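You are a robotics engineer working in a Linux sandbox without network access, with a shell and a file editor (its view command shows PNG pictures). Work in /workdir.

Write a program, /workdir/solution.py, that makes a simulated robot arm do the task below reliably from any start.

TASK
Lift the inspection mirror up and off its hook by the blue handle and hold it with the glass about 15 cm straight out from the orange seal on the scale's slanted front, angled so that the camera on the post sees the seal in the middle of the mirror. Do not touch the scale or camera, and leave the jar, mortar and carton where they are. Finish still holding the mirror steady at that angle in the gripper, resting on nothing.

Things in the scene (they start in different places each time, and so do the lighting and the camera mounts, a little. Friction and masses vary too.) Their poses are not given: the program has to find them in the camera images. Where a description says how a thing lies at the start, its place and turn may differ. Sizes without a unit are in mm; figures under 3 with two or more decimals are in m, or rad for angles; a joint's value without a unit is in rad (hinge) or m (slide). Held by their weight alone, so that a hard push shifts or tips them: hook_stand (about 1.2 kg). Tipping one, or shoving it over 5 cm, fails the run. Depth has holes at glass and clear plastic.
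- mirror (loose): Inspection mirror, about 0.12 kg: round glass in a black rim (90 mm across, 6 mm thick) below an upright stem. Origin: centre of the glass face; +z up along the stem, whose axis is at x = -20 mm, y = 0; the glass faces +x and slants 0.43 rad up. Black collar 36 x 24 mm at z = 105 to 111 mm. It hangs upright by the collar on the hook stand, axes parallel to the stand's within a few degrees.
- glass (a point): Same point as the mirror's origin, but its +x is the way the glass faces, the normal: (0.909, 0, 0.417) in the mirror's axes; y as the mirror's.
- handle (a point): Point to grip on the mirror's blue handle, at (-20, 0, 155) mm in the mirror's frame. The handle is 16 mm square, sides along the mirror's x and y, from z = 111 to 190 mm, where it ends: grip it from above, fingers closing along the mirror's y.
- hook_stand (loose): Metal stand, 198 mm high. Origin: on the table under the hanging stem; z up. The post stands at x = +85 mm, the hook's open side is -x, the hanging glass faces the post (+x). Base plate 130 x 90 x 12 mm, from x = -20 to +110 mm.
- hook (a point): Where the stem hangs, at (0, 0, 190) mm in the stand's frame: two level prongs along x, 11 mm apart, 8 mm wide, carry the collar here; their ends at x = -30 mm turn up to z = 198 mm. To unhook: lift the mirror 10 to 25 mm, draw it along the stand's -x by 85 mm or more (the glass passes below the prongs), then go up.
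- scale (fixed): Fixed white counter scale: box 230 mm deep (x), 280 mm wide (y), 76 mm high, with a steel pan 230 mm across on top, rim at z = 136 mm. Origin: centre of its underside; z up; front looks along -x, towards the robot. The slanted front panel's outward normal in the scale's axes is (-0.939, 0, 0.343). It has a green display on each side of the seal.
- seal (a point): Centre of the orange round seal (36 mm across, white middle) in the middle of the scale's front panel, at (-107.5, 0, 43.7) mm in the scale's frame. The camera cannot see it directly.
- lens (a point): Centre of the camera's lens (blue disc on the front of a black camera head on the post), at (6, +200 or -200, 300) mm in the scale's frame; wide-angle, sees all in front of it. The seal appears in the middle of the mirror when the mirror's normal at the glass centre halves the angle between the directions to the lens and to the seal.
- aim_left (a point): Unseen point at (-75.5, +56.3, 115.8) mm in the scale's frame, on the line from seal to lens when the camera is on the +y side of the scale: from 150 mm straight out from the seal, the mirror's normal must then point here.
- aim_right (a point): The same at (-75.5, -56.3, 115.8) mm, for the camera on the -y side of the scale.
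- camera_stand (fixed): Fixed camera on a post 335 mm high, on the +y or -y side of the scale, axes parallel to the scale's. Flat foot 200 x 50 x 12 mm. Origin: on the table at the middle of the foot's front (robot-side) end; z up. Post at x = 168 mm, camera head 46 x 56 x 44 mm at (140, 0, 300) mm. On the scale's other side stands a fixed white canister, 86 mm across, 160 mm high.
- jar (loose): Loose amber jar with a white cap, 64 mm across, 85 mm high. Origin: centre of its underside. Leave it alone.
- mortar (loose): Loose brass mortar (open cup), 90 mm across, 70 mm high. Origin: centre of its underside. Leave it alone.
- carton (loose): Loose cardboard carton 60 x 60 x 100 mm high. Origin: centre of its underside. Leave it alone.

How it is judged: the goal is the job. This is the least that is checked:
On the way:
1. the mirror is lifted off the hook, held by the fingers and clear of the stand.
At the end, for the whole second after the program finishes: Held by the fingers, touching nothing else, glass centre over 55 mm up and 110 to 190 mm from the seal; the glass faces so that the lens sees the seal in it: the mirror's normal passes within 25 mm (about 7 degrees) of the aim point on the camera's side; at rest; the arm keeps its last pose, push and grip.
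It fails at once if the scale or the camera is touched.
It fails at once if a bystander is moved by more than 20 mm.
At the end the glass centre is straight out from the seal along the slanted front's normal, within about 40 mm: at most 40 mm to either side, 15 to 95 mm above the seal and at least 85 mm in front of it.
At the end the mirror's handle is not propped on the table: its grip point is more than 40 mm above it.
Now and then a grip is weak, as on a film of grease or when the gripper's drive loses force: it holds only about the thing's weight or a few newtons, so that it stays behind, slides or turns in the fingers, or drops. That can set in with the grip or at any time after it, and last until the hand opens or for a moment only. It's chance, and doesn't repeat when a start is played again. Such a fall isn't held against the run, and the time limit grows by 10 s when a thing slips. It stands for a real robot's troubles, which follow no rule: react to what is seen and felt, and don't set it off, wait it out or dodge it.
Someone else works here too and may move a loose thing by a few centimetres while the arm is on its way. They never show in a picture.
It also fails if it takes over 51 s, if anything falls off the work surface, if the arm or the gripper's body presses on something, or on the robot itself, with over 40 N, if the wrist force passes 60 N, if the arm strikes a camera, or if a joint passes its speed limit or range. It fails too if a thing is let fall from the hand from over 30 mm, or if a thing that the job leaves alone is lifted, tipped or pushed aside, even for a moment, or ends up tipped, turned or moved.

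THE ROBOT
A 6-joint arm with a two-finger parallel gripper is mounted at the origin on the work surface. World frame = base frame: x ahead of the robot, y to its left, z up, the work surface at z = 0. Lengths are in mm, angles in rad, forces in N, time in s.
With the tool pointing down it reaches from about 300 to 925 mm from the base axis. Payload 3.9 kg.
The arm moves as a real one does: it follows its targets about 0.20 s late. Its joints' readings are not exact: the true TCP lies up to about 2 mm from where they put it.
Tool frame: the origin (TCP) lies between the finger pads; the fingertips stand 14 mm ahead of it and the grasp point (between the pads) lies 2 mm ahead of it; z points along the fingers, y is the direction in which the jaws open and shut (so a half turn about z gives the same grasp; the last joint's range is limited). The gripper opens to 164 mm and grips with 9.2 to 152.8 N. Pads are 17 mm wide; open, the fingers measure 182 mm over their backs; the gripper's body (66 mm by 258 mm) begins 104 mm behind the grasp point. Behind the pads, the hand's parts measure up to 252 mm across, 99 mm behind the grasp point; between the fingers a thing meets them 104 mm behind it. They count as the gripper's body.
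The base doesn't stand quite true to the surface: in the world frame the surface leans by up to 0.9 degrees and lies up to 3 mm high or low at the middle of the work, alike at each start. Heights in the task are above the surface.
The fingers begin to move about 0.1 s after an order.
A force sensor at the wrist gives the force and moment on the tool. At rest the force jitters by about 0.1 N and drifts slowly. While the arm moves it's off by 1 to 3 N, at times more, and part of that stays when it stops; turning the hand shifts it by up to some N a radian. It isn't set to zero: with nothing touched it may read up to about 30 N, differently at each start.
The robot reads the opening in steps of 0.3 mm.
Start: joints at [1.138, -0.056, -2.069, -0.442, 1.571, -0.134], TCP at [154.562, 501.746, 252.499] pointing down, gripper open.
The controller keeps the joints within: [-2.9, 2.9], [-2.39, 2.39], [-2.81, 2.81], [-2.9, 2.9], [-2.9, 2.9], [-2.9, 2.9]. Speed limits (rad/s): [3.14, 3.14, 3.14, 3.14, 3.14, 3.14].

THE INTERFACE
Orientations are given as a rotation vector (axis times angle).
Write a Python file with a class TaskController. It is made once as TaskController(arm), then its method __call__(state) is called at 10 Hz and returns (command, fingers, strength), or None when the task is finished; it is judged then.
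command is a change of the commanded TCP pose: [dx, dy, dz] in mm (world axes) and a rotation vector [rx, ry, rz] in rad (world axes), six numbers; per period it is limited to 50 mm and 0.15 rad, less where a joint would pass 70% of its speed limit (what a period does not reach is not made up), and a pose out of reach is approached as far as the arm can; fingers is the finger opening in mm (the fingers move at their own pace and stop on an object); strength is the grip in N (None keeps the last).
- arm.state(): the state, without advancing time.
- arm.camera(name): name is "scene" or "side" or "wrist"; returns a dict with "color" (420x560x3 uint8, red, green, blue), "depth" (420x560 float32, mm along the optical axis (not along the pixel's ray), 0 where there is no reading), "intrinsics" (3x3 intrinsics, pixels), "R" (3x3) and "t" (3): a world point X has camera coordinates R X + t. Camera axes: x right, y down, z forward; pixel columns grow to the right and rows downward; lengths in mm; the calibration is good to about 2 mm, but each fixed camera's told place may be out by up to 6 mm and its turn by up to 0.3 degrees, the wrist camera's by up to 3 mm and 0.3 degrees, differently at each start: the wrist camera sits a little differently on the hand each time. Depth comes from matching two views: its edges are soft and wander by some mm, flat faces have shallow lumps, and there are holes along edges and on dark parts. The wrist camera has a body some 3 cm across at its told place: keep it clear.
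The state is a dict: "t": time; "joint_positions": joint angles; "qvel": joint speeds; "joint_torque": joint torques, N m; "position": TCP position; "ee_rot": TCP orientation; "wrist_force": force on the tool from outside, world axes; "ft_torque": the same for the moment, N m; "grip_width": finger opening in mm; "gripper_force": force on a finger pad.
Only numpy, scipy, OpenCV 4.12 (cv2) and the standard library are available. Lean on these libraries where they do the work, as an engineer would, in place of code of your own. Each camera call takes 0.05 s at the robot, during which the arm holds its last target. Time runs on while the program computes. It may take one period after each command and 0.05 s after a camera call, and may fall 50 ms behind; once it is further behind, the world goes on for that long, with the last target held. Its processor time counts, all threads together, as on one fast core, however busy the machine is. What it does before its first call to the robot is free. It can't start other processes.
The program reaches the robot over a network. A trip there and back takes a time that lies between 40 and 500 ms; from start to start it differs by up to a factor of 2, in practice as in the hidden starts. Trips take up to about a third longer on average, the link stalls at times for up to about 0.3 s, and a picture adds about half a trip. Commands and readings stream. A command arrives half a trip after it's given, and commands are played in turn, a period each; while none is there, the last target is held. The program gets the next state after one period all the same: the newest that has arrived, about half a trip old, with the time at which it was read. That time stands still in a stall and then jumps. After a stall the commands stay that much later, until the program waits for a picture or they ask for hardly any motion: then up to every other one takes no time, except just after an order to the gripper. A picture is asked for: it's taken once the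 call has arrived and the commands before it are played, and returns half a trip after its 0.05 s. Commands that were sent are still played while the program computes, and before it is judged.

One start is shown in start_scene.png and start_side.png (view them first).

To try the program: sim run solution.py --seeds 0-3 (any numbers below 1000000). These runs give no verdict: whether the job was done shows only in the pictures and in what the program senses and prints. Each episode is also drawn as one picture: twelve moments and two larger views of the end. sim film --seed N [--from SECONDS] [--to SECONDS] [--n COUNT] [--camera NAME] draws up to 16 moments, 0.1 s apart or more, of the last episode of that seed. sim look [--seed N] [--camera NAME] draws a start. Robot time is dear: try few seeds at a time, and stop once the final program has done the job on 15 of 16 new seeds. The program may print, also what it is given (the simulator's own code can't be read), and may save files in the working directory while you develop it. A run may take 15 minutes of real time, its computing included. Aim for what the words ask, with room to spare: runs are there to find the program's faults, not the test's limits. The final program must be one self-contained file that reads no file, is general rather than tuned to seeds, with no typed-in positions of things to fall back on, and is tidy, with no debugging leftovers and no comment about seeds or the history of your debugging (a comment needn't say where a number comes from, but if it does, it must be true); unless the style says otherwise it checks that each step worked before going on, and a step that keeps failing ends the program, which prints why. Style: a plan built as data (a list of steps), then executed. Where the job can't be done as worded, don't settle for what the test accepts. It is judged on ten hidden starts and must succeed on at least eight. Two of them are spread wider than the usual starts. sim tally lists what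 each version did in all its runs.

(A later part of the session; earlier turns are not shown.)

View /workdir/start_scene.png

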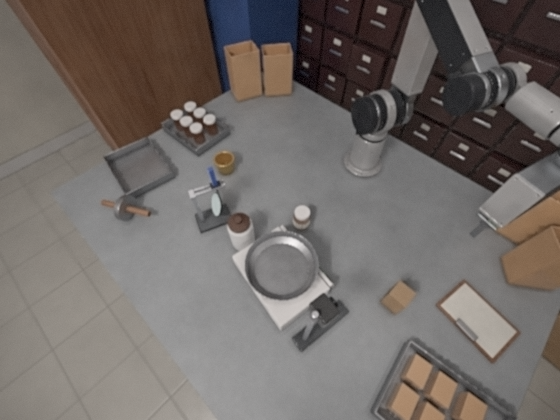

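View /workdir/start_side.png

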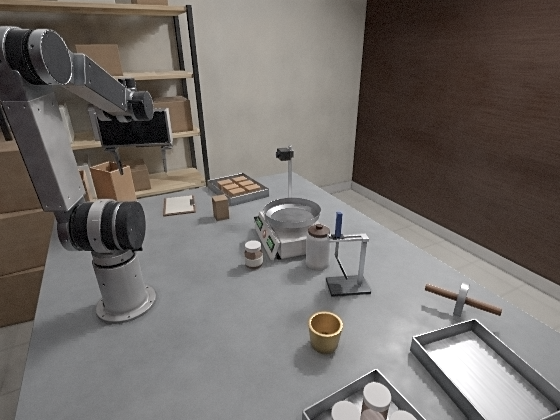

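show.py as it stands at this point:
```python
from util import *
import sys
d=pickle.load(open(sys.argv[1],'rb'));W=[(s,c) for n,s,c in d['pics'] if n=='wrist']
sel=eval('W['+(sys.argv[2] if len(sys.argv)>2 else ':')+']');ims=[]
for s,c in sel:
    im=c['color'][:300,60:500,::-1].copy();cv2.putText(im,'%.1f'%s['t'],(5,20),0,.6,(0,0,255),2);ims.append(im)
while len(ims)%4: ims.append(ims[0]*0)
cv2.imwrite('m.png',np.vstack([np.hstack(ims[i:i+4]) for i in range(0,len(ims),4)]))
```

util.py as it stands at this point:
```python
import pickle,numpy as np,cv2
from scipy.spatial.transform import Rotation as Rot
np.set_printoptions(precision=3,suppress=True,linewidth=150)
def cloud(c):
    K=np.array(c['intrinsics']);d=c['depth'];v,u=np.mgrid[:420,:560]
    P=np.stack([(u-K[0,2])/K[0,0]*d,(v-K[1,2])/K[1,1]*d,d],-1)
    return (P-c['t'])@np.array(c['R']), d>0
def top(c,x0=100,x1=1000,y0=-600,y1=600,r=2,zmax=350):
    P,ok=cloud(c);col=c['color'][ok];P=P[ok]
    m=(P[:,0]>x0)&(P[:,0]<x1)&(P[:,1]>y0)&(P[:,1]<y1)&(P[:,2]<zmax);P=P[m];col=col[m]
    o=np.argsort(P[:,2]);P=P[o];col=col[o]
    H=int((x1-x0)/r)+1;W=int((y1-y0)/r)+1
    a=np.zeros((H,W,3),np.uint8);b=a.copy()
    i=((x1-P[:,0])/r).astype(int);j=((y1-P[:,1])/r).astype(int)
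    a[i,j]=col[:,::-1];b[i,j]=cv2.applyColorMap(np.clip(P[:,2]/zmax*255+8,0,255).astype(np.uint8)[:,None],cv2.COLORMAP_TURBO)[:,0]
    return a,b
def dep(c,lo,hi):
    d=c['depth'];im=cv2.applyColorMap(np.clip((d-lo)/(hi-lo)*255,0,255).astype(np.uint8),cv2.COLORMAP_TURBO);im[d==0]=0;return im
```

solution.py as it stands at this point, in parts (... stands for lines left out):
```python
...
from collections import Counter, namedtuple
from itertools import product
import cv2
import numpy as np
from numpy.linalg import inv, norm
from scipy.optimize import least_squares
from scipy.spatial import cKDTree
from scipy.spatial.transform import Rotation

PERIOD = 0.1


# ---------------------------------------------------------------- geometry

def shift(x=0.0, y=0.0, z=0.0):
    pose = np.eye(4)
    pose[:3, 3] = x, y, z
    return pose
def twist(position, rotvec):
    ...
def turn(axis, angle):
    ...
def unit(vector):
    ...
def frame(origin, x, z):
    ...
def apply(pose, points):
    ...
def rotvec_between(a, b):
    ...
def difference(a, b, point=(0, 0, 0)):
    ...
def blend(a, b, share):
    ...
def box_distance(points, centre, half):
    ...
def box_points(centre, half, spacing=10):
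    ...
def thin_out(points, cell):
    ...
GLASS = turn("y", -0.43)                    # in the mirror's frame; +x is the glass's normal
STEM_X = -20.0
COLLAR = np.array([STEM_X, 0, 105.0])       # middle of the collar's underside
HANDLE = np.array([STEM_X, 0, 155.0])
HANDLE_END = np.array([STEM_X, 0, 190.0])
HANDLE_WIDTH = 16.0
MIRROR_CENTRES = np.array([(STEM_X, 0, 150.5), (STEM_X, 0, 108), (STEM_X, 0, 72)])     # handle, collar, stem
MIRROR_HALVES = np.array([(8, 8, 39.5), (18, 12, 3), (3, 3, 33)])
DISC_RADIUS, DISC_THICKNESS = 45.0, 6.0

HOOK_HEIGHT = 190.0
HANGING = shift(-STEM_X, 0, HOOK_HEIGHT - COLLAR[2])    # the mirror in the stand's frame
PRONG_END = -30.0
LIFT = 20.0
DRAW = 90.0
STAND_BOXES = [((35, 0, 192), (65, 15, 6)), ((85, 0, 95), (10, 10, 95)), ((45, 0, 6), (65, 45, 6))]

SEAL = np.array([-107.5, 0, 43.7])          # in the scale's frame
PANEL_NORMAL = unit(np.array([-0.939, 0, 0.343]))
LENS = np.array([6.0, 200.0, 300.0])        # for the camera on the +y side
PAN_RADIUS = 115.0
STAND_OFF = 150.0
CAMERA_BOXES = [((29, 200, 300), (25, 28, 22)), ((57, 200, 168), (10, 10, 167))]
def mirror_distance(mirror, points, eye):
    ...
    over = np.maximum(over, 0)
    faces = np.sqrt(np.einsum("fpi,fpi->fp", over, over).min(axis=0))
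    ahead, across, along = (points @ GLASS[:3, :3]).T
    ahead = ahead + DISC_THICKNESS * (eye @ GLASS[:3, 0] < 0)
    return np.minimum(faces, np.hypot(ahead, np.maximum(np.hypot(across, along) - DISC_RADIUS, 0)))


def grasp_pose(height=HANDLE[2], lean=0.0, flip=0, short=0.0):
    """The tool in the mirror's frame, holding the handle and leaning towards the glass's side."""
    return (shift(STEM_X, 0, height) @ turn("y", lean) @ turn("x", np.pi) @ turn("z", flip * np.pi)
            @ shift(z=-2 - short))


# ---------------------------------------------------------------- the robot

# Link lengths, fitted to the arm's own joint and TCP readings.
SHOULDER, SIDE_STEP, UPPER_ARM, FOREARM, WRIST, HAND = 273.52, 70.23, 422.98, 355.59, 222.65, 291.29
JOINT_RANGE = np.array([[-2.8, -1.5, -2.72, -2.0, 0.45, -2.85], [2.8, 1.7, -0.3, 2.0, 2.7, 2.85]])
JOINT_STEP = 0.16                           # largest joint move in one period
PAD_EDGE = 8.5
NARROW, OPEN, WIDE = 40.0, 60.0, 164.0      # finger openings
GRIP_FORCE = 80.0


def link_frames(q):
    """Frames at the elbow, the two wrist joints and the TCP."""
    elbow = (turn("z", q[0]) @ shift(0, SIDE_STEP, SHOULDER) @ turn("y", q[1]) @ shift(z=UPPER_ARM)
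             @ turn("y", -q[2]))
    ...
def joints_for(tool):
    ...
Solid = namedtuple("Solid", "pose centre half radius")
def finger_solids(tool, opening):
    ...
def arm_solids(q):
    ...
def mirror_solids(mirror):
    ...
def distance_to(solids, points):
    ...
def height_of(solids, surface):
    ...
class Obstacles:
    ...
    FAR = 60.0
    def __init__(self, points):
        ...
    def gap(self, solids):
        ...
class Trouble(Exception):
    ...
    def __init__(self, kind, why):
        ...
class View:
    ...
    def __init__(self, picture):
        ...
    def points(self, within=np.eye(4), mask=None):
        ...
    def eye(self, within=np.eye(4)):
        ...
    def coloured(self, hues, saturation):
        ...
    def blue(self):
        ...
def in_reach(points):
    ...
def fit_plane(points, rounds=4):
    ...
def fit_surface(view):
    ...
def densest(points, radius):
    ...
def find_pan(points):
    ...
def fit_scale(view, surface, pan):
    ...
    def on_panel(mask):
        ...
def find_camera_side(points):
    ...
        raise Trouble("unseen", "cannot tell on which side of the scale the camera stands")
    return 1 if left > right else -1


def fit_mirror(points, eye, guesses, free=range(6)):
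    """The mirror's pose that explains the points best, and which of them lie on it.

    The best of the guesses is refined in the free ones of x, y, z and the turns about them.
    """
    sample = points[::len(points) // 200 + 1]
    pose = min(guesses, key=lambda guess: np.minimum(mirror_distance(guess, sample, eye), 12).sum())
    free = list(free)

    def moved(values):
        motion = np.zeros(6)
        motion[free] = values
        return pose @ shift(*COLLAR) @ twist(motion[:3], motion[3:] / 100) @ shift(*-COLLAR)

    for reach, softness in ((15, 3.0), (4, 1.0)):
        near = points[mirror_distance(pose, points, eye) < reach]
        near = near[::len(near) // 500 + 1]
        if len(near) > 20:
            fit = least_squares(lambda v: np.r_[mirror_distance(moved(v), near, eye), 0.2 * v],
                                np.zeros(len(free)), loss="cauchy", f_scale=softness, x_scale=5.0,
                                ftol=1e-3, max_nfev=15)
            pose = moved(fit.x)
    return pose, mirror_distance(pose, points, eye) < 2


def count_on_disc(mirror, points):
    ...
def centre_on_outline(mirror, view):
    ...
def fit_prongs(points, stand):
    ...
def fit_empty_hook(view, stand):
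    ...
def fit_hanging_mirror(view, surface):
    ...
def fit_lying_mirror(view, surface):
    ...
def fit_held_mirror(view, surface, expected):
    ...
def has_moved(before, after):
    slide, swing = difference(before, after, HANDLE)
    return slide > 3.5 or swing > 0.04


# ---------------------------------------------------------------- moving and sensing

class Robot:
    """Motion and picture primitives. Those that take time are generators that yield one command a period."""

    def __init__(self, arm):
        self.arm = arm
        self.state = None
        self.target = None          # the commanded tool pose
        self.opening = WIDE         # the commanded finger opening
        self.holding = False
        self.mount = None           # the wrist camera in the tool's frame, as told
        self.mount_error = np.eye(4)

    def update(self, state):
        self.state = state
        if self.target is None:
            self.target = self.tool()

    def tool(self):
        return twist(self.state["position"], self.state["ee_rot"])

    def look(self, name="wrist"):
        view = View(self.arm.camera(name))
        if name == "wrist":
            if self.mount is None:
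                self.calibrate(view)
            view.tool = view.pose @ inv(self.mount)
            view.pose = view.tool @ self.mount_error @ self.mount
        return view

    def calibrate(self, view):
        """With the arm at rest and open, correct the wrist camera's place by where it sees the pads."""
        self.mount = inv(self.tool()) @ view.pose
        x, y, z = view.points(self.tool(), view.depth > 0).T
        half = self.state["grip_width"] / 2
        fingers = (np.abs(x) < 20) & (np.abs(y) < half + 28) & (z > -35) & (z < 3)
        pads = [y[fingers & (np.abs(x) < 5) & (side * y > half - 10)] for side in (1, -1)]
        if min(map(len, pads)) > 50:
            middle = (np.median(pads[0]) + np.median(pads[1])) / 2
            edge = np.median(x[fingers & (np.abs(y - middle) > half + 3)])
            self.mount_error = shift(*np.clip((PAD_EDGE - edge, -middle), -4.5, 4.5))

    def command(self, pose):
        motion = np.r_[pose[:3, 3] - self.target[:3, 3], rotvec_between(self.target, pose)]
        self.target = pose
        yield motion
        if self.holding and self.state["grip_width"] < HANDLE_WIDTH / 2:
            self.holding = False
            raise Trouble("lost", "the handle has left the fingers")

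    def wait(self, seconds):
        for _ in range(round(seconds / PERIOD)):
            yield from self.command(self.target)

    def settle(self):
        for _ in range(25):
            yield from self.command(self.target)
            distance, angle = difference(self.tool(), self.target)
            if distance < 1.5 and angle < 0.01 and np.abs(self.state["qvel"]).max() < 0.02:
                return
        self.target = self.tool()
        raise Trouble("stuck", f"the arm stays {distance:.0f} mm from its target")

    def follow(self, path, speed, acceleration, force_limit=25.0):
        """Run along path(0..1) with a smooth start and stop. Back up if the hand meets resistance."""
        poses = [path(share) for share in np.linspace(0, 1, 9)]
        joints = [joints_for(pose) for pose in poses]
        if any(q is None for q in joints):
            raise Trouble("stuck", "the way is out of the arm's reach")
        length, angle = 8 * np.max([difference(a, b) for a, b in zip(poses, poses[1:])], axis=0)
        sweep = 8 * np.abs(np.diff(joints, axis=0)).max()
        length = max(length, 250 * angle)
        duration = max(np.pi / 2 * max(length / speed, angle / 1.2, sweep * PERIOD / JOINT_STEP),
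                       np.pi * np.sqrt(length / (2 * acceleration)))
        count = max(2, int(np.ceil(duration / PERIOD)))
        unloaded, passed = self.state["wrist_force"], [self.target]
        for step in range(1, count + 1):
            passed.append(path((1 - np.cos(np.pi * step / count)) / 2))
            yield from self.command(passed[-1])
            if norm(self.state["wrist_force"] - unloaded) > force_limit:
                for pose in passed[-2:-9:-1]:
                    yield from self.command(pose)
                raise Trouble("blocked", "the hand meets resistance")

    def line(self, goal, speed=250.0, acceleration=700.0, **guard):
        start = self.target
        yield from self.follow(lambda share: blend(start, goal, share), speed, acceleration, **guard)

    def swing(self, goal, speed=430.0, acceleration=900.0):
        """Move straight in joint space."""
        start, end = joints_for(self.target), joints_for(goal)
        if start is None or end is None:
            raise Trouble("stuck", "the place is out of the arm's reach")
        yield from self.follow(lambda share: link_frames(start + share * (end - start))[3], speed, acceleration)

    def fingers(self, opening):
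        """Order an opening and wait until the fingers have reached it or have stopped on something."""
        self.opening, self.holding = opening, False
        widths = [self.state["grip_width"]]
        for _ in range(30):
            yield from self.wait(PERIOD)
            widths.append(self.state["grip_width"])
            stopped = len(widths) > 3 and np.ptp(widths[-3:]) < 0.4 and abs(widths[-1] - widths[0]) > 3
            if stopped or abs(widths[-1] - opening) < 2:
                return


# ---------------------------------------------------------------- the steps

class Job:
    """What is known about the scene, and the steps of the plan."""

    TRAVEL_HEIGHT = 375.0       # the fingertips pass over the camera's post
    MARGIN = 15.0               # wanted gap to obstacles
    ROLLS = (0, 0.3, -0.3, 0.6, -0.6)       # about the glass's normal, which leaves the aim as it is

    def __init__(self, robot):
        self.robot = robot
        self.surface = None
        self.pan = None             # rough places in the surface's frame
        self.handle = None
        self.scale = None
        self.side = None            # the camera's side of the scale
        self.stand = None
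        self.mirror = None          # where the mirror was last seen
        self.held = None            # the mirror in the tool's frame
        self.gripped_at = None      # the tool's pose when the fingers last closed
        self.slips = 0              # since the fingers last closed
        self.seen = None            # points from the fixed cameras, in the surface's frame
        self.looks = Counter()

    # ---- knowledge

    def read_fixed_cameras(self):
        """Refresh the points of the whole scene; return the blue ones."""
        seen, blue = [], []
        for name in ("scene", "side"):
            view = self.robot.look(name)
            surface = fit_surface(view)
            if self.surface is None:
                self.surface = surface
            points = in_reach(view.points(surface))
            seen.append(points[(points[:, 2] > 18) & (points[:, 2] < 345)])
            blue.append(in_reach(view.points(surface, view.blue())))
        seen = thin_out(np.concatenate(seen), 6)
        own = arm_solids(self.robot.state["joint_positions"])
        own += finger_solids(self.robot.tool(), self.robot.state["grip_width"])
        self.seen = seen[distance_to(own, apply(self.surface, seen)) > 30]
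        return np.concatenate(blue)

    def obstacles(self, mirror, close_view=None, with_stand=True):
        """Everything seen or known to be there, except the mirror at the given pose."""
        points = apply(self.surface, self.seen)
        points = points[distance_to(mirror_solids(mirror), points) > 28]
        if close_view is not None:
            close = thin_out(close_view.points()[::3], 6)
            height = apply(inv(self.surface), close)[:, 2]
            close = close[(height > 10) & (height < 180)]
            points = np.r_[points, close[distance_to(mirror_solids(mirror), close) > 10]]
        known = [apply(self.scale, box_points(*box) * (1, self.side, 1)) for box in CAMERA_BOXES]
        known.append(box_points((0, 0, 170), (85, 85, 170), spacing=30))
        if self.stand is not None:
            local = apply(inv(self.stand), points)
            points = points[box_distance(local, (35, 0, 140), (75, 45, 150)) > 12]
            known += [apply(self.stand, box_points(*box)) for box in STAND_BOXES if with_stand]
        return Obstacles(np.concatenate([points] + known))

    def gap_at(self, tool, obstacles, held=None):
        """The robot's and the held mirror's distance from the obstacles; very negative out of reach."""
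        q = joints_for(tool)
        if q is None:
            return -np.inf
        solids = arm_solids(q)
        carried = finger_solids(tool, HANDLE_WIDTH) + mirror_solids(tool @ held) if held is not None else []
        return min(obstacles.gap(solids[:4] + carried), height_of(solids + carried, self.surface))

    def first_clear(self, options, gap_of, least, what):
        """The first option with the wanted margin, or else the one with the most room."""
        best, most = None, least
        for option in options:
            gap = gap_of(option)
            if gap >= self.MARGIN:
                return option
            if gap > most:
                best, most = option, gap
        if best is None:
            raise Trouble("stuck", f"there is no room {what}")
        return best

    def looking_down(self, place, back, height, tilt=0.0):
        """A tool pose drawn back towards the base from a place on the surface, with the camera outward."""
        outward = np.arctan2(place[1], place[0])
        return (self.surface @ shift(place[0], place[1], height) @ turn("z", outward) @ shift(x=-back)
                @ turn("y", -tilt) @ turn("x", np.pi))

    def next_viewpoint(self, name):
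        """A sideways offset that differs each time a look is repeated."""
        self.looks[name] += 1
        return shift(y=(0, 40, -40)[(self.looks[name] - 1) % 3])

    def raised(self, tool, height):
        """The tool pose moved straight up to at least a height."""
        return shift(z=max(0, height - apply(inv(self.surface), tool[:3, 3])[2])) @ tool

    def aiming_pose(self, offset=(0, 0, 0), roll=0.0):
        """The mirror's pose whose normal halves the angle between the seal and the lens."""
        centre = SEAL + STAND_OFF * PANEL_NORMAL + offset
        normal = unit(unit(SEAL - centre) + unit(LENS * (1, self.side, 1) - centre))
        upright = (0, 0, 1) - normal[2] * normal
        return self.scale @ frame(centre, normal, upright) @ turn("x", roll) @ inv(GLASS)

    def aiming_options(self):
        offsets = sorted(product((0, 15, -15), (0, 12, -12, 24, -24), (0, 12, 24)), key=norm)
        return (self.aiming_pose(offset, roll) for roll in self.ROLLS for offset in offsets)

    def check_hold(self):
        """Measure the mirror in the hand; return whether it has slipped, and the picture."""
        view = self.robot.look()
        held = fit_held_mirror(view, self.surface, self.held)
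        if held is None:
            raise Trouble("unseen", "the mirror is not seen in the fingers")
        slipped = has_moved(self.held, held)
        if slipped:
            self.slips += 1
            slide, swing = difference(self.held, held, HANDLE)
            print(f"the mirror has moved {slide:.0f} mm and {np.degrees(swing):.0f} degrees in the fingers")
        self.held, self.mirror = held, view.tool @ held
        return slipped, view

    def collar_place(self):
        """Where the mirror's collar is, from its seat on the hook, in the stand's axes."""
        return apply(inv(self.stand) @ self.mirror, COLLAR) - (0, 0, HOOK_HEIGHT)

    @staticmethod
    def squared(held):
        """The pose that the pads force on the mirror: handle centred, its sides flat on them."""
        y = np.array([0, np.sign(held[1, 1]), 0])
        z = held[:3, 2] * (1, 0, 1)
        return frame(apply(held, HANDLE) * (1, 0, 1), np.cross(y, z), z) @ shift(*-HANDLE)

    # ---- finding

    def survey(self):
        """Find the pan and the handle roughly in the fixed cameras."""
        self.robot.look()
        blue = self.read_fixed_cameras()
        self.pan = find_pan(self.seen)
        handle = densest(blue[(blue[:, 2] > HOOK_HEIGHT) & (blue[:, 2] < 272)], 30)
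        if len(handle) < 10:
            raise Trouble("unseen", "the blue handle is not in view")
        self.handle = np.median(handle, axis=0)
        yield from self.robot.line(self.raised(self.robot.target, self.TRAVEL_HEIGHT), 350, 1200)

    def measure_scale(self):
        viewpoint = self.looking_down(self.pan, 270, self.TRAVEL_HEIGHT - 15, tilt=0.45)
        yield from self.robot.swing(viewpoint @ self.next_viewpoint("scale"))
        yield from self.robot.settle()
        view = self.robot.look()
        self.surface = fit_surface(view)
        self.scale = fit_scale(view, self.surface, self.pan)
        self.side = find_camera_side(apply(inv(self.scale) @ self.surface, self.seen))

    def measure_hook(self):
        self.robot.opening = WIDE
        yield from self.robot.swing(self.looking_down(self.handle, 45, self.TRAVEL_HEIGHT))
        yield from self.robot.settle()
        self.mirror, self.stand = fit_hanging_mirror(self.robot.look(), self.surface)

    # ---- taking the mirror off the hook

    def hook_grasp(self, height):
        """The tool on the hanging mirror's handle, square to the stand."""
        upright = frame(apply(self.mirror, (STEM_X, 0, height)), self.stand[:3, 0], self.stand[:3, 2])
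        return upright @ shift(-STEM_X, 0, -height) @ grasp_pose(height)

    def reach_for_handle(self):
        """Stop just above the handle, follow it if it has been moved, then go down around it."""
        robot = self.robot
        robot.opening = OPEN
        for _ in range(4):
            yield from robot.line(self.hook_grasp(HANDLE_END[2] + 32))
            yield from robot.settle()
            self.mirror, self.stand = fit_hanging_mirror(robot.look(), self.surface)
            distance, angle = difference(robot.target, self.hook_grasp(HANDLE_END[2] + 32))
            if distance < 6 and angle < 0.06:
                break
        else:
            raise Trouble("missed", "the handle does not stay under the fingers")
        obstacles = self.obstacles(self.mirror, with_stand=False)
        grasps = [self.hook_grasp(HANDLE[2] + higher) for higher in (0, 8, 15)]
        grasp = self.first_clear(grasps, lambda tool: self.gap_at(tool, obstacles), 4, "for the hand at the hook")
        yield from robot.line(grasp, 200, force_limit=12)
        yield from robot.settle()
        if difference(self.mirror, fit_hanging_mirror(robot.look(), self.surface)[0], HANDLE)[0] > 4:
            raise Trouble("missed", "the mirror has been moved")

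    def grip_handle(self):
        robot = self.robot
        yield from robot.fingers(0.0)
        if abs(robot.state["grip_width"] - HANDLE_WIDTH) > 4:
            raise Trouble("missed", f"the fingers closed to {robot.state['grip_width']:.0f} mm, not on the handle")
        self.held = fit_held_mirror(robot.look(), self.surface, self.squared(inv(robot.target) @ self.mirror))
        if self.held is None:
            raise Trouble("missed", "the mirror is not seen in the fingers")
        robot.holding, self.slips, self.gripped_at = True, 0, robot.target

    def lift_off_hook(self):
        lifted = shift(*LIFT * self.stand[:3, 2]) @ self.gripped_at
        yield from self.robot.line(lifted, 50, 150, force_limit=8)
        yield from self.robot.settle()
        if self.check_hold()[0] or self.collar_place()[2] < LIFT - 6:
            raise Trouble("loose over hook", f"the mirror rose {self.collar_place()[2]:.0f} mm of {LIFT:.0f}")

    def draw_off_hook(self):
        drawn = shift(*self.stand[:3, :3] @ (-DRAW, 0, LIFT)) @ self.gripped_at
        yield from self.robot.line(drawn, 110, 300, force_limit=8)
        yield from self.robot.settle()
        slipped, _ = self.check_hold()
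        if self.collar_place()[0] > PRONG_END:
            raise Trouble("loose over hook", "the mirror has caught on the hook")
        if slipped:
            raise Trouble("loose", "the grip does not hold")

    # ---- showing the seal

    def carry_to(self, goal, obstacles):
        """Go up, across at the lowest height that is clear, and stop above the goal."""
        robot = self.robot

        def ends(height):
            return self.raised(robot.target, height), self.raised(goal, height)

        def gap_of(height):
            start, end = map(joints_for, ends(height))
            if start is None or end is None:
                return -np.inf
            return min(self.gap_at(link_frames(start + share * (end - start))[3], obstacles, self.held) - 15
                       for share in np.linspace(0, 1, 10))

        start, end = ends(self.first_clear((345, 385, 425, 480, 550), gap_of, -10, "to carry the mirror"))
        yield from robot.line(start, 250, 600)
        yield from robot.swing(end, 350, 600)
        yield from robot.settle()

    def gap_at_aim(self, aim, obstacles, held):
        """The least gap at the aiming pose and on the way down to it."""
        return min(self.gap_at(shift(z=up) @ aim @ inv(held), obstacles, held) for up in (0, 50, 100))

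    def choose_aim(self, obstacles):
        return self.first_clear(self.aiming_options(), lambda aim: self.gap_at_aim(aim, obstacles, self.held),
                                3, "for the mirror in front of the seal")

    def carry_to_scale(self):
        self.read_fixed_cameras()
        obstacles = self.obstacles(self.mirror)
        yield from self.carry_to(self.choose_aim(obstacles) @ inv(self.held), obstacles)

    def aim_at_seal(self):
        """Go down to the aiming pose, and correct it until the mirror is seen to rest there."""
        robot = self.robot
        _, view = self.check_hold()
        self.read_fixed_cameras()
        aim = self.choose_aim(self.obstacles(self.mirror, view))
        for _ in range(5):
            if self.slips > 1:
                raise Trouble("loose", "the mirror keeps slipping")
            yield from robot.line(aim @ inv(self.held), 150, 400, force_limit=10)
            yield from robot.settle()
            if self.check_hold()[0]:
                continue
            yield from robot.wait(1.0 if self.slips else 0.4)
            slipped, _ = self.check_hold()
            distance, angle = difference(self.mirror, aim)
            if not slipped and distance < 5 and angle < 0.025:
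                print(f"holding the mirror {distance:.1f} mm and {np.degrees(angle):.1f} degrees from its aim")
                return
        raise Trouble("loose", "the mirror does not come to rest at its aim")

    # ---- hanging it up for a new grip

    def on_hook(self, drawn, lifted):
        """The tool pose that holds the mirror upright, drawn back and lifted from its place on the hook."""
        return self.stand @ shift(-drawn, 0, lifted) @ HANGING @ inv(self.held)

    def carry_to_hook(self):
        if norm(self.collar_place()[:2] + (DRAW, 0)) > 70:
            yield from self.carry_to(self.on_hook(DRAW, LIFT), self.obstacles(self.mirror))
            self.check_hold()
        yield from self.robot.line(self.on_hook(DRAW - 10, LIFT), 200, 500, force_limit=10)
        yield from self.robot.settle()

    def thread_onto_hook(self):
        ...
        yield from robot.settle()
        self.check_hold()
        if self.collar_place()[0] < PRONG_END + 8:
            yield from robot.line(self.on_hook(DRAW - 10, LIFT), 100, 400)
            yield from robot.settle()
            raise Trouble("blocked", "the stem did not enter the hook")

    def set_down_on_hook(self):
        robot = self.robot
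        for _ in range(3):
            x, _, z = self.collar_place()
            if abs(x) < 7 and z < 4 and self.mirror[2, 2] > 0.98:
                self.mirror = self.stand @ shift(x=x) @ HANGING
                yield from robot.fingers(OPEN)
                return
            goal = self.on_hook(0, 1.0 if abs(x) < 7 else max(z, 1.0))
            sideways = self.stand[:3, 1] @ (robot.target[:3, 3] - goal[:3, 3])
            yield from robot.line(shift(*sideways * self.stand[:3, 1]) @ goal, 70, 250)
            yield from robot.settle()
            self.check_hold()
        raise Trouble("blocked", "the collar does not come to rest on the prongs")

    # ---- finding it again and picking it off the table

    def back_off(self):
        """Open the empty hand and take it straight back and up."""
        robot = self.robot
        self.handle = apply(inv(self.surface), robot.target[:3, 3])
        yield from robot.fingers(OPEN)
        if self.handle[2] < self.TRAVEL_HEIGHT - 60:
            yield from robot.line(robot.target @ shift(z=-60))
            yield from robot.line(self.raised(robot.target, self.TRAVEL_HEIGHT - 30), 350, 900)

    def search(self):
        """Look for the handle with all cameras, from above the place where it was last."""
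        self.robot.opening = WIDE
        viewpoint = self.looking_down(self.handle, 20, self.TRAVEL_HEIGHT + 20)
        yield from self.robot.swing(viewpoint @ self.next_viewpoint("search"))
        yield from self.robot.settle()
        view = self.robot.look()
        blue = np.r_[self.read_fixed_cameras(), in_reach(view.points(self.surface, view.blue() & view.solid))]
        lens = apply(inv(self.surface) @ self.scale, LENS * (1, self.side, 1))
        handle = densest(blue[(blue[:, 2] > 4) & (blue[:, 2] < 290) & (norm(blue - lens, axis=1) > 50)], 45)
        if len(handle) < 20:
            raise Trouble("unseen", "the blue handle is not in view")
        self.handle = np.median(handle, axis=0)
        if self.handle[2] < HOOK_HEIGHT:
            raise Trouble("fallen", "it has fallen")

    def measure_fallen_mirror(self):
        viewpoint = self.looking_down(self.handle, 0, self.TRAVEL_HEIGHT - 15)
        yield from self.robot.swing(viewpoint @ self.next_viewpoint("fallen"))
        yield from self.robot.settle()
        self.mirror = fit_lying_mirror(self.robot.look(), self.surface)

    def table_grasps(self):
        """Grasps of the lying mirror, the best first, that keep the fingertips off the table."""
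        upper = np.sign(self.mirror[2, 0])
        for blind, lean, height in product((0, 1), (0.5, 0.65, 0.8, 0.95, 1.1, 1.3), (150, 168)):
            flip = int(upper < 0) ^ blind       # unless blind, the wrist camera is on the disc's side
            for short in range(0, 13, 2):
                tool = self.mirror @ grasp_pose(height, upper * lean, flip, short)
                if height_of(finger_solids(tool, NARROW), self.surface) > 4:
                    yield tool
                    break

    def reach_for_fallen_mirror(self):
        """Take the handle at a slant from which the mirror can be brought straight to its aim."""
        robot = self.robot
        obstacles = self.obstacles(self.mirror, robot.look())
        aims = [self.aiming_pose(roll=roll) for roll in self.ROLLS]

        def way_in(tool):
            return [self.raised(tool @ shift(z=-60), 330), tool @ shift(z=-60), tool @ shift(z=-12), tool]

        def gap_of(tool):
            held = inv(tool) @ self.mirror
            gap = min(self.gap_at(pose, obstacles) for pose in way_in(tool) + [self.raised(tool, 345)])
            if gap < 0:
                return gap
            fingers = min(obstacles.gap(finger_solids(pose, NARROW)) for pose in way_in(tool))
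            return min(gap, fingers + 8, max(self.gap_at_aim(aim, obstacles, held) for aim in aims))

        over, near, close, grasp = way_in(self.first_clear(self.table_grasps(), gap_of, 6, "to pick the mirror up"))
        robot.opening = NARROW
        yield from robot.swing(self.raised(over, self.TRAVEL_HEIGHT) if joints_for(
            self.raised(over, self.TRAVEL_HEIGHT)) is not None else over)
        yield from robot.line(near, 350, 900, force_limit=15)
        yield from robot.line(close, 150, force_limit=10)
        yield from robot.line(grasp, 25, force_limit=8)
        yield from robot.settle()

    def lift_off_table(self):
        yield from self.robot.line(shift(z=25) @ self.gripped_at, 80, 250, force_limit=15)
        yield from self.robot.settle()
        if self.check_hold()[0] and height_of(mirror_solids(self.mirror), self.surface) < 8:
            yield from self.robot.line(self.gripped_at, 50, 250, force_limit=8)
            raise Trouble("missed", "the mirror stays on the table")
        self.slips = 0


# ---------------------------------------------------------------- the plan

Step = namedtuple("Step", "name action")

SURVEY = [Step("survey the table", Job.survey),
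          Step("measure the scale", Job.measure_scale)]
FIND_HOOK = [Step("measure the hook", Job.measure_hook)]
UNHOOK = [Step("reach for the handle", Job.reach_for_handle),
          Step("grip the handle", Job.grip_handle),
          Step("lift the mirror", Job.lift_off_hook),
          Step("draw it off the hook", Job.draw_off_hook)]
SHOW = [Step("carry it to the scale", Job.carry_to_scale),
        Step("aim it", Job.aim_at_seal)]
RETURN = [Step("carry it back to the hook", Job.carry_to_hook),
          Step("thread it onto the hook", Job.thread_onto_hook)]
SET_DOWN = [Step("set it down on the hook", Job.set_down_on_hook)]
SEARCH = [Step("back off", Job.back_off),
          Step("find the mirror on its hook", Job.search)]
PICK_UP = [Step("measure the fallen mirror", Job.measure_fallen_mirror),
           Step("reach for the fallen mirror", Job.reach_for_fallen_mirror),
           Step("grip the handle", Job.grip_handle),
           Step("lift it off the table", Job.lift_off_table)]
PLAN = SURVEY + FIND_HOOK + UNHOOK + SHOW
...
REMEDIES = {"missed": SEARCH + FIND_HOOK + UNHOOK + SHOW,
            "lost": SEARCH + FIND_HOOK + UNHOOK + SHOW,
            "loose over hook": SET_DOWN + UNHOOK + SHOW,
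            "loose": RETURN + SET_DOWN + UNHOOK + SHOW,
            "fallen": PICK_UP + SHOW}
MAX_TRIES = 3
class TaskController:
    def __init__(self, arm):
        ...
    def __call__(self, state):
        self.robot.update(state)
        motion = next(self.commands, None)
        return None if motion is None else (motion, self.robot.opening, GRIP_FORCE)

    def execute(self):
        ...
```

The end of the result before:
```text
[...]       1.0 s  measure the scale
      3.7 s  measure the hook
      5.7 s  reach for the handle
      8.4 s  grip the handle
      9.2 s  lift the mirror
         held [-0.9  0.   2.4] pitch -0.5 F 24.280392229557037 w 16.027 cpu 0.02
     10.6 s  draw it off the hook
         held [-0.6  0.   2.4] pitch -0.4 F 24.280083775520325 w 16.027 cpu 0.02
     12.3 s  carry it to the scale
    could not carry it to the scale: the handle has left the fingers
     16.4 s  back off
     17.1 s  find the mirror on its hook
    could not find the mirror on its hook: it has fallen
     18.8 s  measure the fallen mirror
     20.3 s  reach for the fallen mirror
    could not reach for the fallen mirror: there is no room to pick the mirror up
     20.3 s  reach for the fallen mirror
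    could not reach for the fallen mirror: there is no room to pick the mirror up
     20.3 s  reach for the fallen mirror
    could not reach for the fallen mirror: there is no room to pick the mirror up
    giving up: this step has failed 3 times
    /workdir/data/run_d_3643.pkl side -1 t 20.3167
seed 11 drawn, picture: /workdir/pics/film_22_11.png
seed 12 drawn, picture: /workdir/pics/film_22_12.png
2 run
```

```bash
cd /workdir; python3 show.py data/run_d_7211.pkl -4:; cp m.png n.png; python3 show.py data/run_d_3643.pkl -4:; python3 -c "
import cv2,numpy as np
cv2.imwrite('m.png',np.vstack([cv2.imread('n.png'),cv2.imread('m.png')]))"
cat > t3.py <<'E'
from util import *
import solution as S,sys,time
from solution import *
def load(f):
  d=pickle.load(open(f,'rb'))
  class A:
    def camera(s,n): return [c for m,_,c in d['pics'][:-2] if m==n][-1]
  r=S.Robot(A());j=S.Job(r);r.mount,r.mount_error=d['mount'];r.update([s for m,s,c in d['pics'][:-2] if m=='scene'][-1])
  for k,v in d['job'].items(): setattr(j,k,v)
  j.read_fixed_cameras();r.update(d['log'][-1][0]);r.target=r.tool()
  return d,r,j
if __name__=='__main__':
 for f in sys.argv[1:]:
  d,r,j=load(f);t=time.process_time();v=r.look();j.mirror=fit_lying_mirror(v,j.surface);print(time.process_time()-t,'\n',inv(j.surface)@j.mirror,'\n',inv(j.scale)@j.mirror)
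  o=j.obstacles(j.mirror,v);aims=[j.aiming_pose(roll=x) for x in j.ROLLS]
  for tool in j.table_grasps():
    held=inv(tool)@j.mirror
    w=[j.raised(tool@shift(z=-60),330),tool@shift(z=-60),tool,j.raised(tool,345)]
    print(tool[:3,2],joints_for(tool),np.array([j.gap_at(p,o) for p in w]).round(),round(o.gap(finger_solids(tool,NARROW))),np.array([j.gap_at_aim(a,o,held) for a in aims]).round())
E
python3 t3.py data/run_d*
python3 -c "
from util import *
for f in ('c_4833','c_3045','d_3643'):
  d=pickle.load(open(f'data/run_{f}.pkl','rb'));p=-1;print(f,end=' ')
  for s,r in d['log']:
    if abs(s['gripper_force']-p)>3: p=s['gripper_force'];print('%.1f:%.0f'%(s['t'],p),end=' ')
  print()"
```

View /workdir/m.png

```text
0.20989232099999988 
 [[ -0.625   0.523   0.58  425.514]
 [  0.538  -0.25    0.805  87.32 ]
 [  0.566   0.815  -0.125  44.027]
 [  0.      0.      0.      1.   ]] 
 [[  -0.696    0.554    0.458 -256.772]
 [   0.442   -0.172    0.88   -76.122]
 [   0.566    0.815   -0.125   44.027]
 [   0.       0.       0.       1.   ]]
0.2589803689999999 
 [[ -0.081  -0.65    0.756 464.543]
 [ -0.049   0.76    0.648 172.374]
 [ -0.996   0.016  -0.093  16.176]
 [  0.      0.      0.      1.   ]] 
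 [[  -0.069   -0.799    0.598 -208.094]
 [  -0.065    0.601    0.796   53.898]
 [  -0.996    0.016   -0.093   16.176]
 [   0.       0.       0.       1.   ]]
[-0.701 -0.597 -0.389] None [-inf -inf -inf -inf] 9 [-inf -inf  45.  45.  45.]
[-0.701 -0.597 -0.389] None [-inf -inf -inf -inf] 0 [-inf -inf  45.  45.  45.]
[-0.65  -0.553 -0.522] None [-inf -inf -inf -inf] 12 [-inf -inf  45.  45.  45.]
[-0.65  -0.553 -0.522] None [-inf -inf -inf -inf] 1 [-inf -inf  45.  45.  45.]
[-0.583 -0.495 -0.644] None [-inf -inf -inf -inf] 13 [-inf -inf  32.  31.  45.]
[-0.583 -0.495 -0.644] None [-inf -inf -inf -inf] 0 [-inf -inf  45.  45.  45.]
[-0.504 -0.427 -0.751] None [-inf -inf -inf -inf] 14 [-inf -inf -inf -inf  45.]
[-0.504 -0.427 -0.751] None [-inf -inf -inf -inf] -1 [-inf -inf -inf -inf  45.]
[-0.413 -0.349 -0.841] None [-inf -inf -inf -inf] 14 [-inf -inf -inf -inf  36.]
[-0.413 -0.349 -0.841] None [-inf -inf -inf -inf] -2 [-inf -inf -inf -inf  44.]
[-0.278 -0.233 -0.932] [ 0.379  0.676 -1.619 -0.37   1.457  2.833] [60. -6. -3. 60.] 14 [-inf -inf -inf -inf -inf]
[-0.278 -0.233 -0.932] [ 0.387  0.71  -1.557 -0.341  1.46   2.84 ] [ 60. -15.  -4.  60.] -2 [-inf -inf -inf -inf -inf]
[-0.701 -0.597 -0.389] None [-inf -inf -inf -inf] 9 [50. 45. 45. 45. 45.]
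[-0.701 -0.597 -0.389] None [-inf -inf -inf -inf] 0 [50. 45. 45. 45. 45.]
[-0.65  -0.553 -0.522] [ 0.433  1.294 -0.363  0.918  1.339 -0.15 ] [-inf -inf -21. -inf] 12 [50. 45. 45. 45. 45.]
[-0.65  -0.553 -0.522] None [-inf -inf -inf -inf] 1 [50. 45. 45. 45. 45.]
[-0.583 -0.495 -0.644] [ 0.424  1.062 -0.812  0.549  1.358 -0.188] [-inf -18. -21. -inf] 13 [-inf -inf  32.  31.  45.]
[-0.583 -0.495 -0.644] [ 0.43   1.122 -0.69   0.611  1.362 -0.184] [-inf -inf -21. -inf] 0 [20. 25. 45. 45. 45.]
[-0.504 -0.427 -0.751] [ 0.414  0.909 -1.105  0.257  1.382 -0.226] [-inf -22. -17. -inf] 14 [-inf -inf -inf -inf  45.]
[-0.504 -0.427 -0.751] [ 0.42   0.955 -1.017  0.301  1.385 -0.221] [-inf -18. -21. -inf] -1 [-inf -inf   4. -inf  45.]
[-0.413 -0.349 -0.841] [ 0.401  0.791 -1.345 -0.014  1.41  -0.262] [ 56. -22. -10.  60.] 14 [-inf -inf -inf -inf  36.]
[-0.413 -0.349 -0.841] [ 0.407  0.83  -1.272  0.021  1.414 -0.256] [-inf -22. -17.  60.] -2 [-inf -inf -inf -inf  44.]
[-0.278 -0.233 -0.932] [ 0.379  0.676 -1.619 -0.37   1.457 -0.308] [60. -6. -3. 60.] 14 [-inf -inf -inf -inf -inf]
[-0.278 -0.233 -0.932] [ 0.387  0.71  -1.557 -0.341  1.46  -0.301] [ 60. -15.  -4.  60.] -2 [-inf -inf -inf -inf -inf]
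c_4833 8.7:80 29.9:0 33.3:29 33.5:80 34.9:12 35.1:80 
c_3045 9.0:80 12.1:38 12.2:24 31.4:0 34.9:80 
d_3643 9.1:80 9.2:46 9.5:24 15.8:0
```

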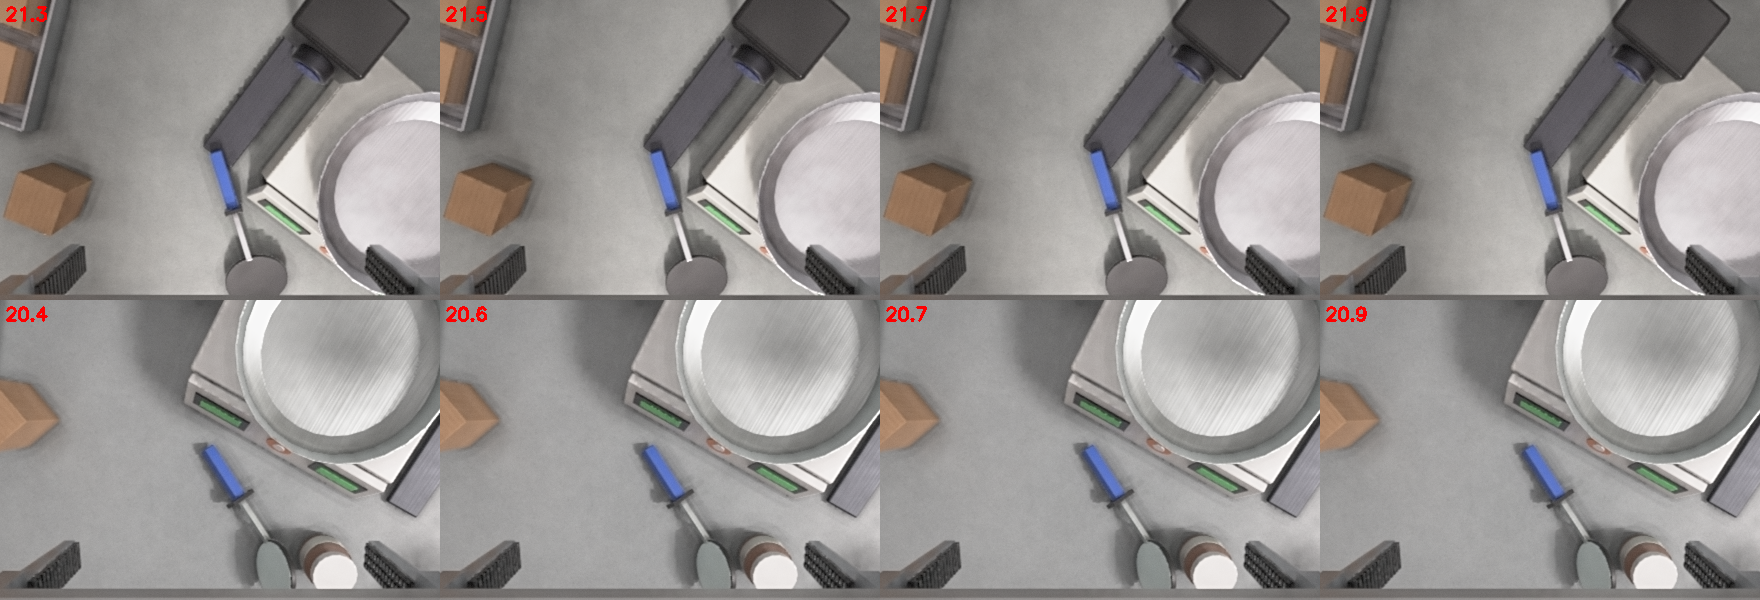

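```bash
cd /workdir; python3 - <<'E'
s=open('solution.py').read()
def rep(a,b,n=1):
    global s
    assert s.count(a)==n,(s.count(a),a)
    s=s.replace(a,b)
def between(a,b,new):
    global s
    i=s.index(a);j=s.index(b,i) if b else len(s)
    s=s[:i]+new+s[j:]
rep("PERIOD = 0.1\n","PERIOD = 0.1\nTIME_LIMIT, TIME_FOR_SLIP = 51.0, 10.0\n")
rep("DRAW = 90.0","DRAW = 95.0\nMOUTH = 62.0                                # drawn back this far, stem and collar are clear of the prongs")
between("def grasp_pose","# ---------------------------------------------------------------- the robot",'''def grasp_pose(height=HANDLE[2], face=0, lean=0.0, flip=0, short=0.0):
    """The tool in the mirror's frame, on the handle and leaning towards one of the handle's four faces.

    Unless flipped, the wrist camera is on that face's side too. Short keeps the fingertips back.
    """
    return (shift(STEM_X, 0, height) @ turn("z", face * np.pi / 2) @ turn("y", lean) @ turn("x", np.pi)
            @ turn("z", flip * np.pi) @ shift(z=-2 - short))


def squared(held):
    """The mirror's pose in the tool's frame once the pads have centred the handle and lie flat on it."""
    axis = held[:3, np.abs(held[1, :2]).argmax()]
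    held = twist((0, 0, 0), np.cross(axis, (0, np.sign(axis[1]), 0))) @ held
    return shift(y=-apply(held, HANDLE)[1]) @ held


''')
between("    @staticmethod","    # ---- finding","""    def time_left(self):
        return TIME_LIMIT + TIME_FOR_SLIP * self.has_slipped - self.robot.state["t"]

""")
rep("self.squared(","squared(")
rep("GRIP_FORCE = 80.0","GRIP, HARD_GRIP = 60.0, 150.0")
rep("""        return pose @ shift(*COLLAR) @ twist(motion[:3], motion[3:] / 100) @ shift(*-COLLAR)""",
"""        pivot = apply(pose, COLLAR)
        return twist(pivot + motion[:3], motion[3:] / 100) @ shift(*-pivot) @ pose""")
rep("in the free ones of x, y, z and the turns about them.","in the free ones of the points' x, y, z and the turns about them.")
rep("""        self.holding = False
        self.mount = None ""","""        self.strength = GRIP
        self.holding = False
        self.mount = None """)
rep("""            raise Trouble("lost", "the handle has left the fingers")
""","""            raise Trouble("lost", "the handle has left the fingers")
        if self.holding and self.weak():
            self.strength = HARD_GRIP

    def weak(self):
        \"\"\"Whether the pads press much less than they were ordered to.\"\"\"
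        return self.state["gripper_force"] < 0.6 * self.strength
""")
rep("""        self.opening, self.holding = opening, False
""","""        self.opening, self.strength, self.holding = opening, GRIP, False
""")
rep("self.robot.opening, GRIP_FORCE)","self.robot.opening, self.robot.strength)")
rep("""        self.seen = None  ""","""        self.has_slipped = False    # ever
        self.seen = None  """)
rep("""            self.slips += 1
""","""            self.slips, self.has_slipped = self.slips + 1, True
""")
rep("""        self.seen = seen[distance""","""        if self.robot.holding:
            own += mirror_solids(self.robot.tool() @ self.held)
        self.seen = seen[distance""")
rep("""        outward = np.arctan2(place[1], place[0])
        return (self.surface @ shift(place[0], place[1], height) @ turn("z", outward) @ shift(x=-back)
                @ turn("y", -tilt) @ turn("x", np.pi))""","""        radius = np.clip(np.hypot(place[0], place[1]) - back, 340, 800)
        return (self.surface @ turn("z", np.arctan2(place[1], place[0])) @ shift(radius, 0, height)
                @ turn("y", -tilt) @ turn("x", np.pi))""")
between("    def lift_off_hook","    # ---- showing",'''    def off_hook(self, drawn, lifted):
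        """The tool's pose, drawn back and lifted from where it gripped the hanging mirror."""
        return shift(*self.stand[:3, :3] @ (-drawn, 0, lifted)) @ self.gripped_at

    def lift_off_hook(self):
        yield from self.robot.line(self.off_hook(0, LIFT), 50, 150, force_limit=8)
        yield from self.robot.settle()
        if self.check_hold() or self.collar_place()[2] < LIFT - 6:
            raise Trouble("loose over hook", f"the mirror rose {self.collar_place()[2]:.0f} mm of {LIFT:.0f}")
        if self.robot.weak() and self.time_left() > 20:
            raise Trouble("loose over hook", "the grip is weak")

    def draw_off_hook(self):
        """Draw the mirror straight back, or in a step upwards if something stands in its way."""
        robot = self.robot
        obstacles = self.obstacles(self.mirror, self.view, with_stand=False)
        way = [(DRAW, LIFT)]
        if min(obstacles.gap(mirror_solids(self.off_hook(x, LIFT) @ self.held)) for x in (MOUTH, DRAW)) < 10:
            way = [(MOUTH, LIFT), (MOUTH, LIFT + 50), (DRAW, LIFT + 50)]
        for drawn, lifted in way:
            yield from robot.line(self.off_hook(drawn, lifted), 110, 300, force_limit=8)
        yield from robot.settle()
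        slipped = self.check_hold()
        if self.collar_place()[0] > PRONG_END:
            raise Trouble("loose over hook", "the mirror has caught on the hook")
        if (slipped or robot.weak()) and self.time_left() > 24:
            raise Trouble("loose", "the grip does not hold")

''')
rep('''"""Measure the mirror in the hand; return whether it has slipped, and the picture."""
        view = self.robot.look()
        held = fit_held_mirror(view, self.surface, self.held)''','''"""Measure the mirror in the hand; return whether it has slipped since it was last measured."""
        self.view = self.robot.look()
        held = fit_held_mirror(self.view, self.surface, self.held)''')
rep("""held, view.tool @ held
        return slipped, view""","""held, self.view.tool @ held
        return slipped""")
rep("""        self.looks = Counter()""","""        self.view = None            # the last wrist picture of the mirror
        self.looks = Counter()""")
between("    def carry_to(","    def gap_at_aim",'''    def way_across(self, goal, obstacles):
        """Poses above the tool and above the goal, at the lowest height at which the way between is clear."""
        def gap_of(ends):
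            start, end = map(joints_for, ends)
            if start is None or end is None:
                return -np.inf
            return min(self.gap_at(link_frames(start + share * (end - start))[3], obstacles, self.held)
                       for share in np.linspace(0, 1, 12)) - self.MARGIN

        ways = [(self.raised(self.robot.target, height), self.raised(goal, height))
                for height in (345, 385, 425, 480, 550, 300)]
        return self.first_clear(ways, gap_of, 5 - self.MARGIN, "to carry the mirror")

''')
between("    def carry_to_scale","    # ---- hanging it up",'''    def carry_to_scale(self):
        robot = self.robot
        self.read_fixed_cameras()
        obstacles = self.obstacles(self.mirror)
        start, end = self.way_across(self.choose_aim(obstacles) @ inv(self.held), obstacles)
        yield from robot.line(start, 250, 600)
        if robot.weak() and self.can_hang_up(obstacles, 27):
            raise Trouble("loose", "the grip is weak")
        yield from robot.swing(end, 350, 600)
        yield from robot.settle()

    def aim_at_seal(self):
        """Go down to the aiming pose, and correct it until the mirror is seen to rest there."""
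        robot = self.robot
        self.check_hold()
        self.read_fixed_cameras()
        obstacles = self.obstacles(self.mirror, self.view)
        for _ in range(5):
            if self.slips > (0 if robot.weak() else 1) and self.can_hang_up(obstacles, 29):
                raise Trouble("loose", "the mirror slips in the fingers")
            aim = self.choose_aim(obstacles)
            yield from robot.line(aim @ inv(self.held), 150, 400, force_limit=10)
            yield from robot.settle()
            if self.check_hold():
                continue
            yield from robot.wait(1.2 if self.slips or robot.weak() else 0.4)
            slipped = self.check_hold()
            distance, angle = difference(self.mirror, aim)
            if not slipped and distance < 6 and angle < 0.03:
                print(f"holding the mirror {distance:.1f} mm and {np.degrees(angle):.1f} degrees from its aim")
                return
        raise Trouble("unsteady", "the mirror does not come to rest at its aim")

''')
between("    def carry_to_hook","    def set_down_on_hook",'''    def can_hang_up(self, obstacles, seconds):
        return self.time_left() > seconds and self.gap_at(self.on_hook(DRAW, LIFT + 50), obstacles, self.held) > 0

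    def carry_to_hook(self):
        robot = self.robot
        self.check_hold()
        if norm(self.collar_place()[:2] + (DRAW, 0)) > 60:
            start, end = self.way_across(self.on_hook(DRAW, LIFT), self.obstacles(self.mirror))
            yield from robot.line(start, 250, 600)
            yield from robot.swing(end, 350, 600)
            yield from robot.settle()
            self.check_hold()
        self.stand = fit_empty_hook(self.view, self.stand)
        if self.collar_place()[2] > LIFT + 60:
            yield from robot.line(self.on_hook(DRAW - 10, LIFT + 50), 200, 500, force_limit=10)
        yield from robot.line(self.on_hook(MOUTH, LIFT), 200, 500, force_limit=10)
        yield from robot.settle()

    def thread_onto_hook(self):
        """Line the stem up with the slot as the wrist camera sees it now, then slide it in."""
        robot = self.robot
        self.check_hold()
        self.stand = fit_empty_hook(self.view, self.stand)
        yield from robot.line(self.on_hook(MOUTH - 14, LIFT), 100, 400, force_limit=8)
        yield from robot.line(self.on_hook(0, LIFT), 60, 200, force_limit=5)
        yield from robot.settle()
        self.check_hold()
        if self.collar_place()[0] < PRONG_END + 8:
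            yield from robot.line(self.on_hook(MOUTH, LIFT), 100, 400)
            yield from robot.settle()
            raise Trouble("blocked", "the stem did not enter the hook")

''')
between("    def measure_fallen_mirror","# ---------------------------------------------------------------- the plan",'''    def measure_fallen_mirror(self):
        viewpoint = self.looking_down(self.handle, 15, self.TRAVEL_HEIGHT + 20)
        yield from self.robot.swing(viewpoint @ self.next_viewpoint("fallen"))
        yield from self.robot.settle()
        self.view = self.robot.look()
        self.mirror = fit_lying_mirror(self.view, self.surface)

    def table_grasps(self):
        """Grasps of the lying mirror, the best first, that keep the fingertips off the table."""
        faces = [face for face in (0, 2, 1, 3) if (self.mirror @ turn("z", face * np.pi / 2))[2, 0] > 0.4]
        for flip, lean, face, height in product((0, 1), np.arange(0.6, 1.6, 0.15), faces, (150, 135, 168)):
            for short in range(0, 13, 3):
                tool = self.mirror @ grasp_pose(height, face, lean, flip, short)
                if height_of(finger_solids(tool, NARROW), self.surface) > 4:
                    yield tool
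                    break

    def way_to_fallen_mirror(self):
        """Tool poses down to a grasp from which the mirror can be brought straight to its aim."""
        obstacles = self.obstacles(self.mirror, self.view)
        aims = [self.aiming_pose(roll=roll) for roll in self.ROLLS]

        def gap_of(way):
            held = inv(way[-1]) @ self.mirror
            poses = way + [self.raised(way[-1], 300)]
            if any(joints_for(pose) is None for pose in poses):
                return -np.inf
            gap = min(obstacles.gap(finger_solids(pose, NARROW)) for pose in way) + 5
            for pose in poses[::-1]:
                gap = min(gap, self.gap_at(pose, obstacles)) if gap > 0 else gap
            return min(gap, max(self.gap_at_aim(aim, obstacles, held) for aim in aims)) if gap > 0 else gap

        ways = ([self.raised(tool @ shift(z=-40), 300), self.raised(tool @ shift(z=-40), 170),
                 tool @ shift(z=-40), tool @ shift(z=-12), tool] for tool in self.table_grasps())
        return self.first_clear(ways, gap_of, 6, "to pick the mirror up")

    def reach_for_fallen_mirror(self):
        robot = self.robot
        over, _, near, close, grasp = self.way_to_fallen_mirror()
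        robot.opening = NARROW
        higher = self.raised(over, self.TRAVEL_HEIGHT)
        yield from robot.swing(over if joints_for(higher) is None else higher)
        yield from robot.line(near, 350, 900, force_limit=15)
        yield from robot.line(close, 150, force_limit=10)
        yield from robot.line(grasp, 25, force_limit=8)
        yield from robot.settle()

    def lift_off_table(self):
        robot = self.robot
        robot.strength = HARD_GRIP      # the disc now hangs on a long lever
        yield from robot.line(shift(z=22) @ self.gripped_at, 80, 250, force_limit=15)
        yield from robot.settle()
        if self.check_hold() or robot.weak():
            yield from robot.line(self.gripped_at, 50, 250, force_limit=8)
            yield from robot.settle()
            raise Trouble("missed", "the grip does not hold the mirror")


''')
rep("""        self.handle = apply(inv(self.surface), robot.target[:3, 3])
""","""        self.handle = apply(inv(self.surface), robot.target[:3, 3])
        self.view = None
""".replace("        self.view = None\n",""))
rep("""        if self.handle[2] < HOOK_HEIGHT:
""","""        if self.handle[2] < HOOK_HEIGHT:
            self.has_slipped = True
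""")
open('solution.py','w').write(s)
E
cat > t4.py <<'E'
from t3 import *
for f in sys.argv[1:]:
  d,r,j=load(f);j.view=v=r.look();m=j.mirror=fit_lying_mirror(v,j.surface)
  t=time.process_time()
  try: w=j.way_to_fallen_mirror();print(f,joints_for(w[-1]),inv(m)@w[-1])
  except Trouble as e: print(f,e)
  print(time.process_time()-t)
  j.seen=j.seen[distance_to(mirror_solids(m),apply(j.surface,j.seen))>28];j.view=None
  for name,base in (('up',shift(z=25)@turn('y',-np.pi/2-0.2)@turn('z',0)),('down',shift(z=16)@turn('y',np.pi/2+0.093))):
   if name=='up': base=shift(z=28)@turn('y',np.pi/2-0.2)@turn('z',np.pi)
   for p in ((450,-250),(430,-100),(400,100)):
    out=''
    for yaw in np.arange(12)*np.pi/6:
      j.mirror=j.surface@shift(*p,0)@turn('z',yaw)@base
      try: w=j.way_to_fallen_mirror();out+=' %.2f'%np.arccos(-(inv(j.mirror)@w[-1])[2,2])
      except Trouble: out+='   - '
    print(name,p,out)
E
OMP_NUM_THREADS=1 python3 t4.py data/run_d*
```

```text
data/run_d_3643.pkl there is no room to pick the mirror up
0.042098027999999954
up (450, -250)  1.05 1.20 1.20 0.75   -    -    -  0.60 0.60 0.60 0.75 0.75
up (430, -100)    -    -    -  0.60   -    -    -    -  0.60 0.60   -    - 
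up (400, 100)    -    -  0.90 0.60 0.60   -    -    -    -  0.90 0.90   - 
down (450, -250)  1.35   -    -  1.05   -    -    -  0.60 0.60 0.75 1.05 1.05
down (430, -100)    -    -    -  0.60   -    -    -    -  0.60   -    -    - 
down (400, 100)    -    -    -  0.75 0.60   -    -    -    -  1.20 1.20   - 
data/run_d_7211.pkl there is no room to pick the mirror up
0.06026268899999998
up (450, -250)    -    -    -  0.90   -    -    -  0.60 0.90 0.60 0.75 0.75
up (430, -100)    -    -    -    -    -    -    -    -  0.75 0.60 0.90   - 
up (400, 100)    -    -  0.60 0.60 0.60   -    -    -    -  0.90   -    - 
down (450, -250)    -    -    -    -    -    -    -  0.60 0.75 0.75 1.05 1.05
down (430, -100)    -    -    -    -    -    -    -    -  1.05 1.05   -    - 
down (400, 100)    -    -  0.90 0.75 0.60   -    -    -    -    -    -    -
```

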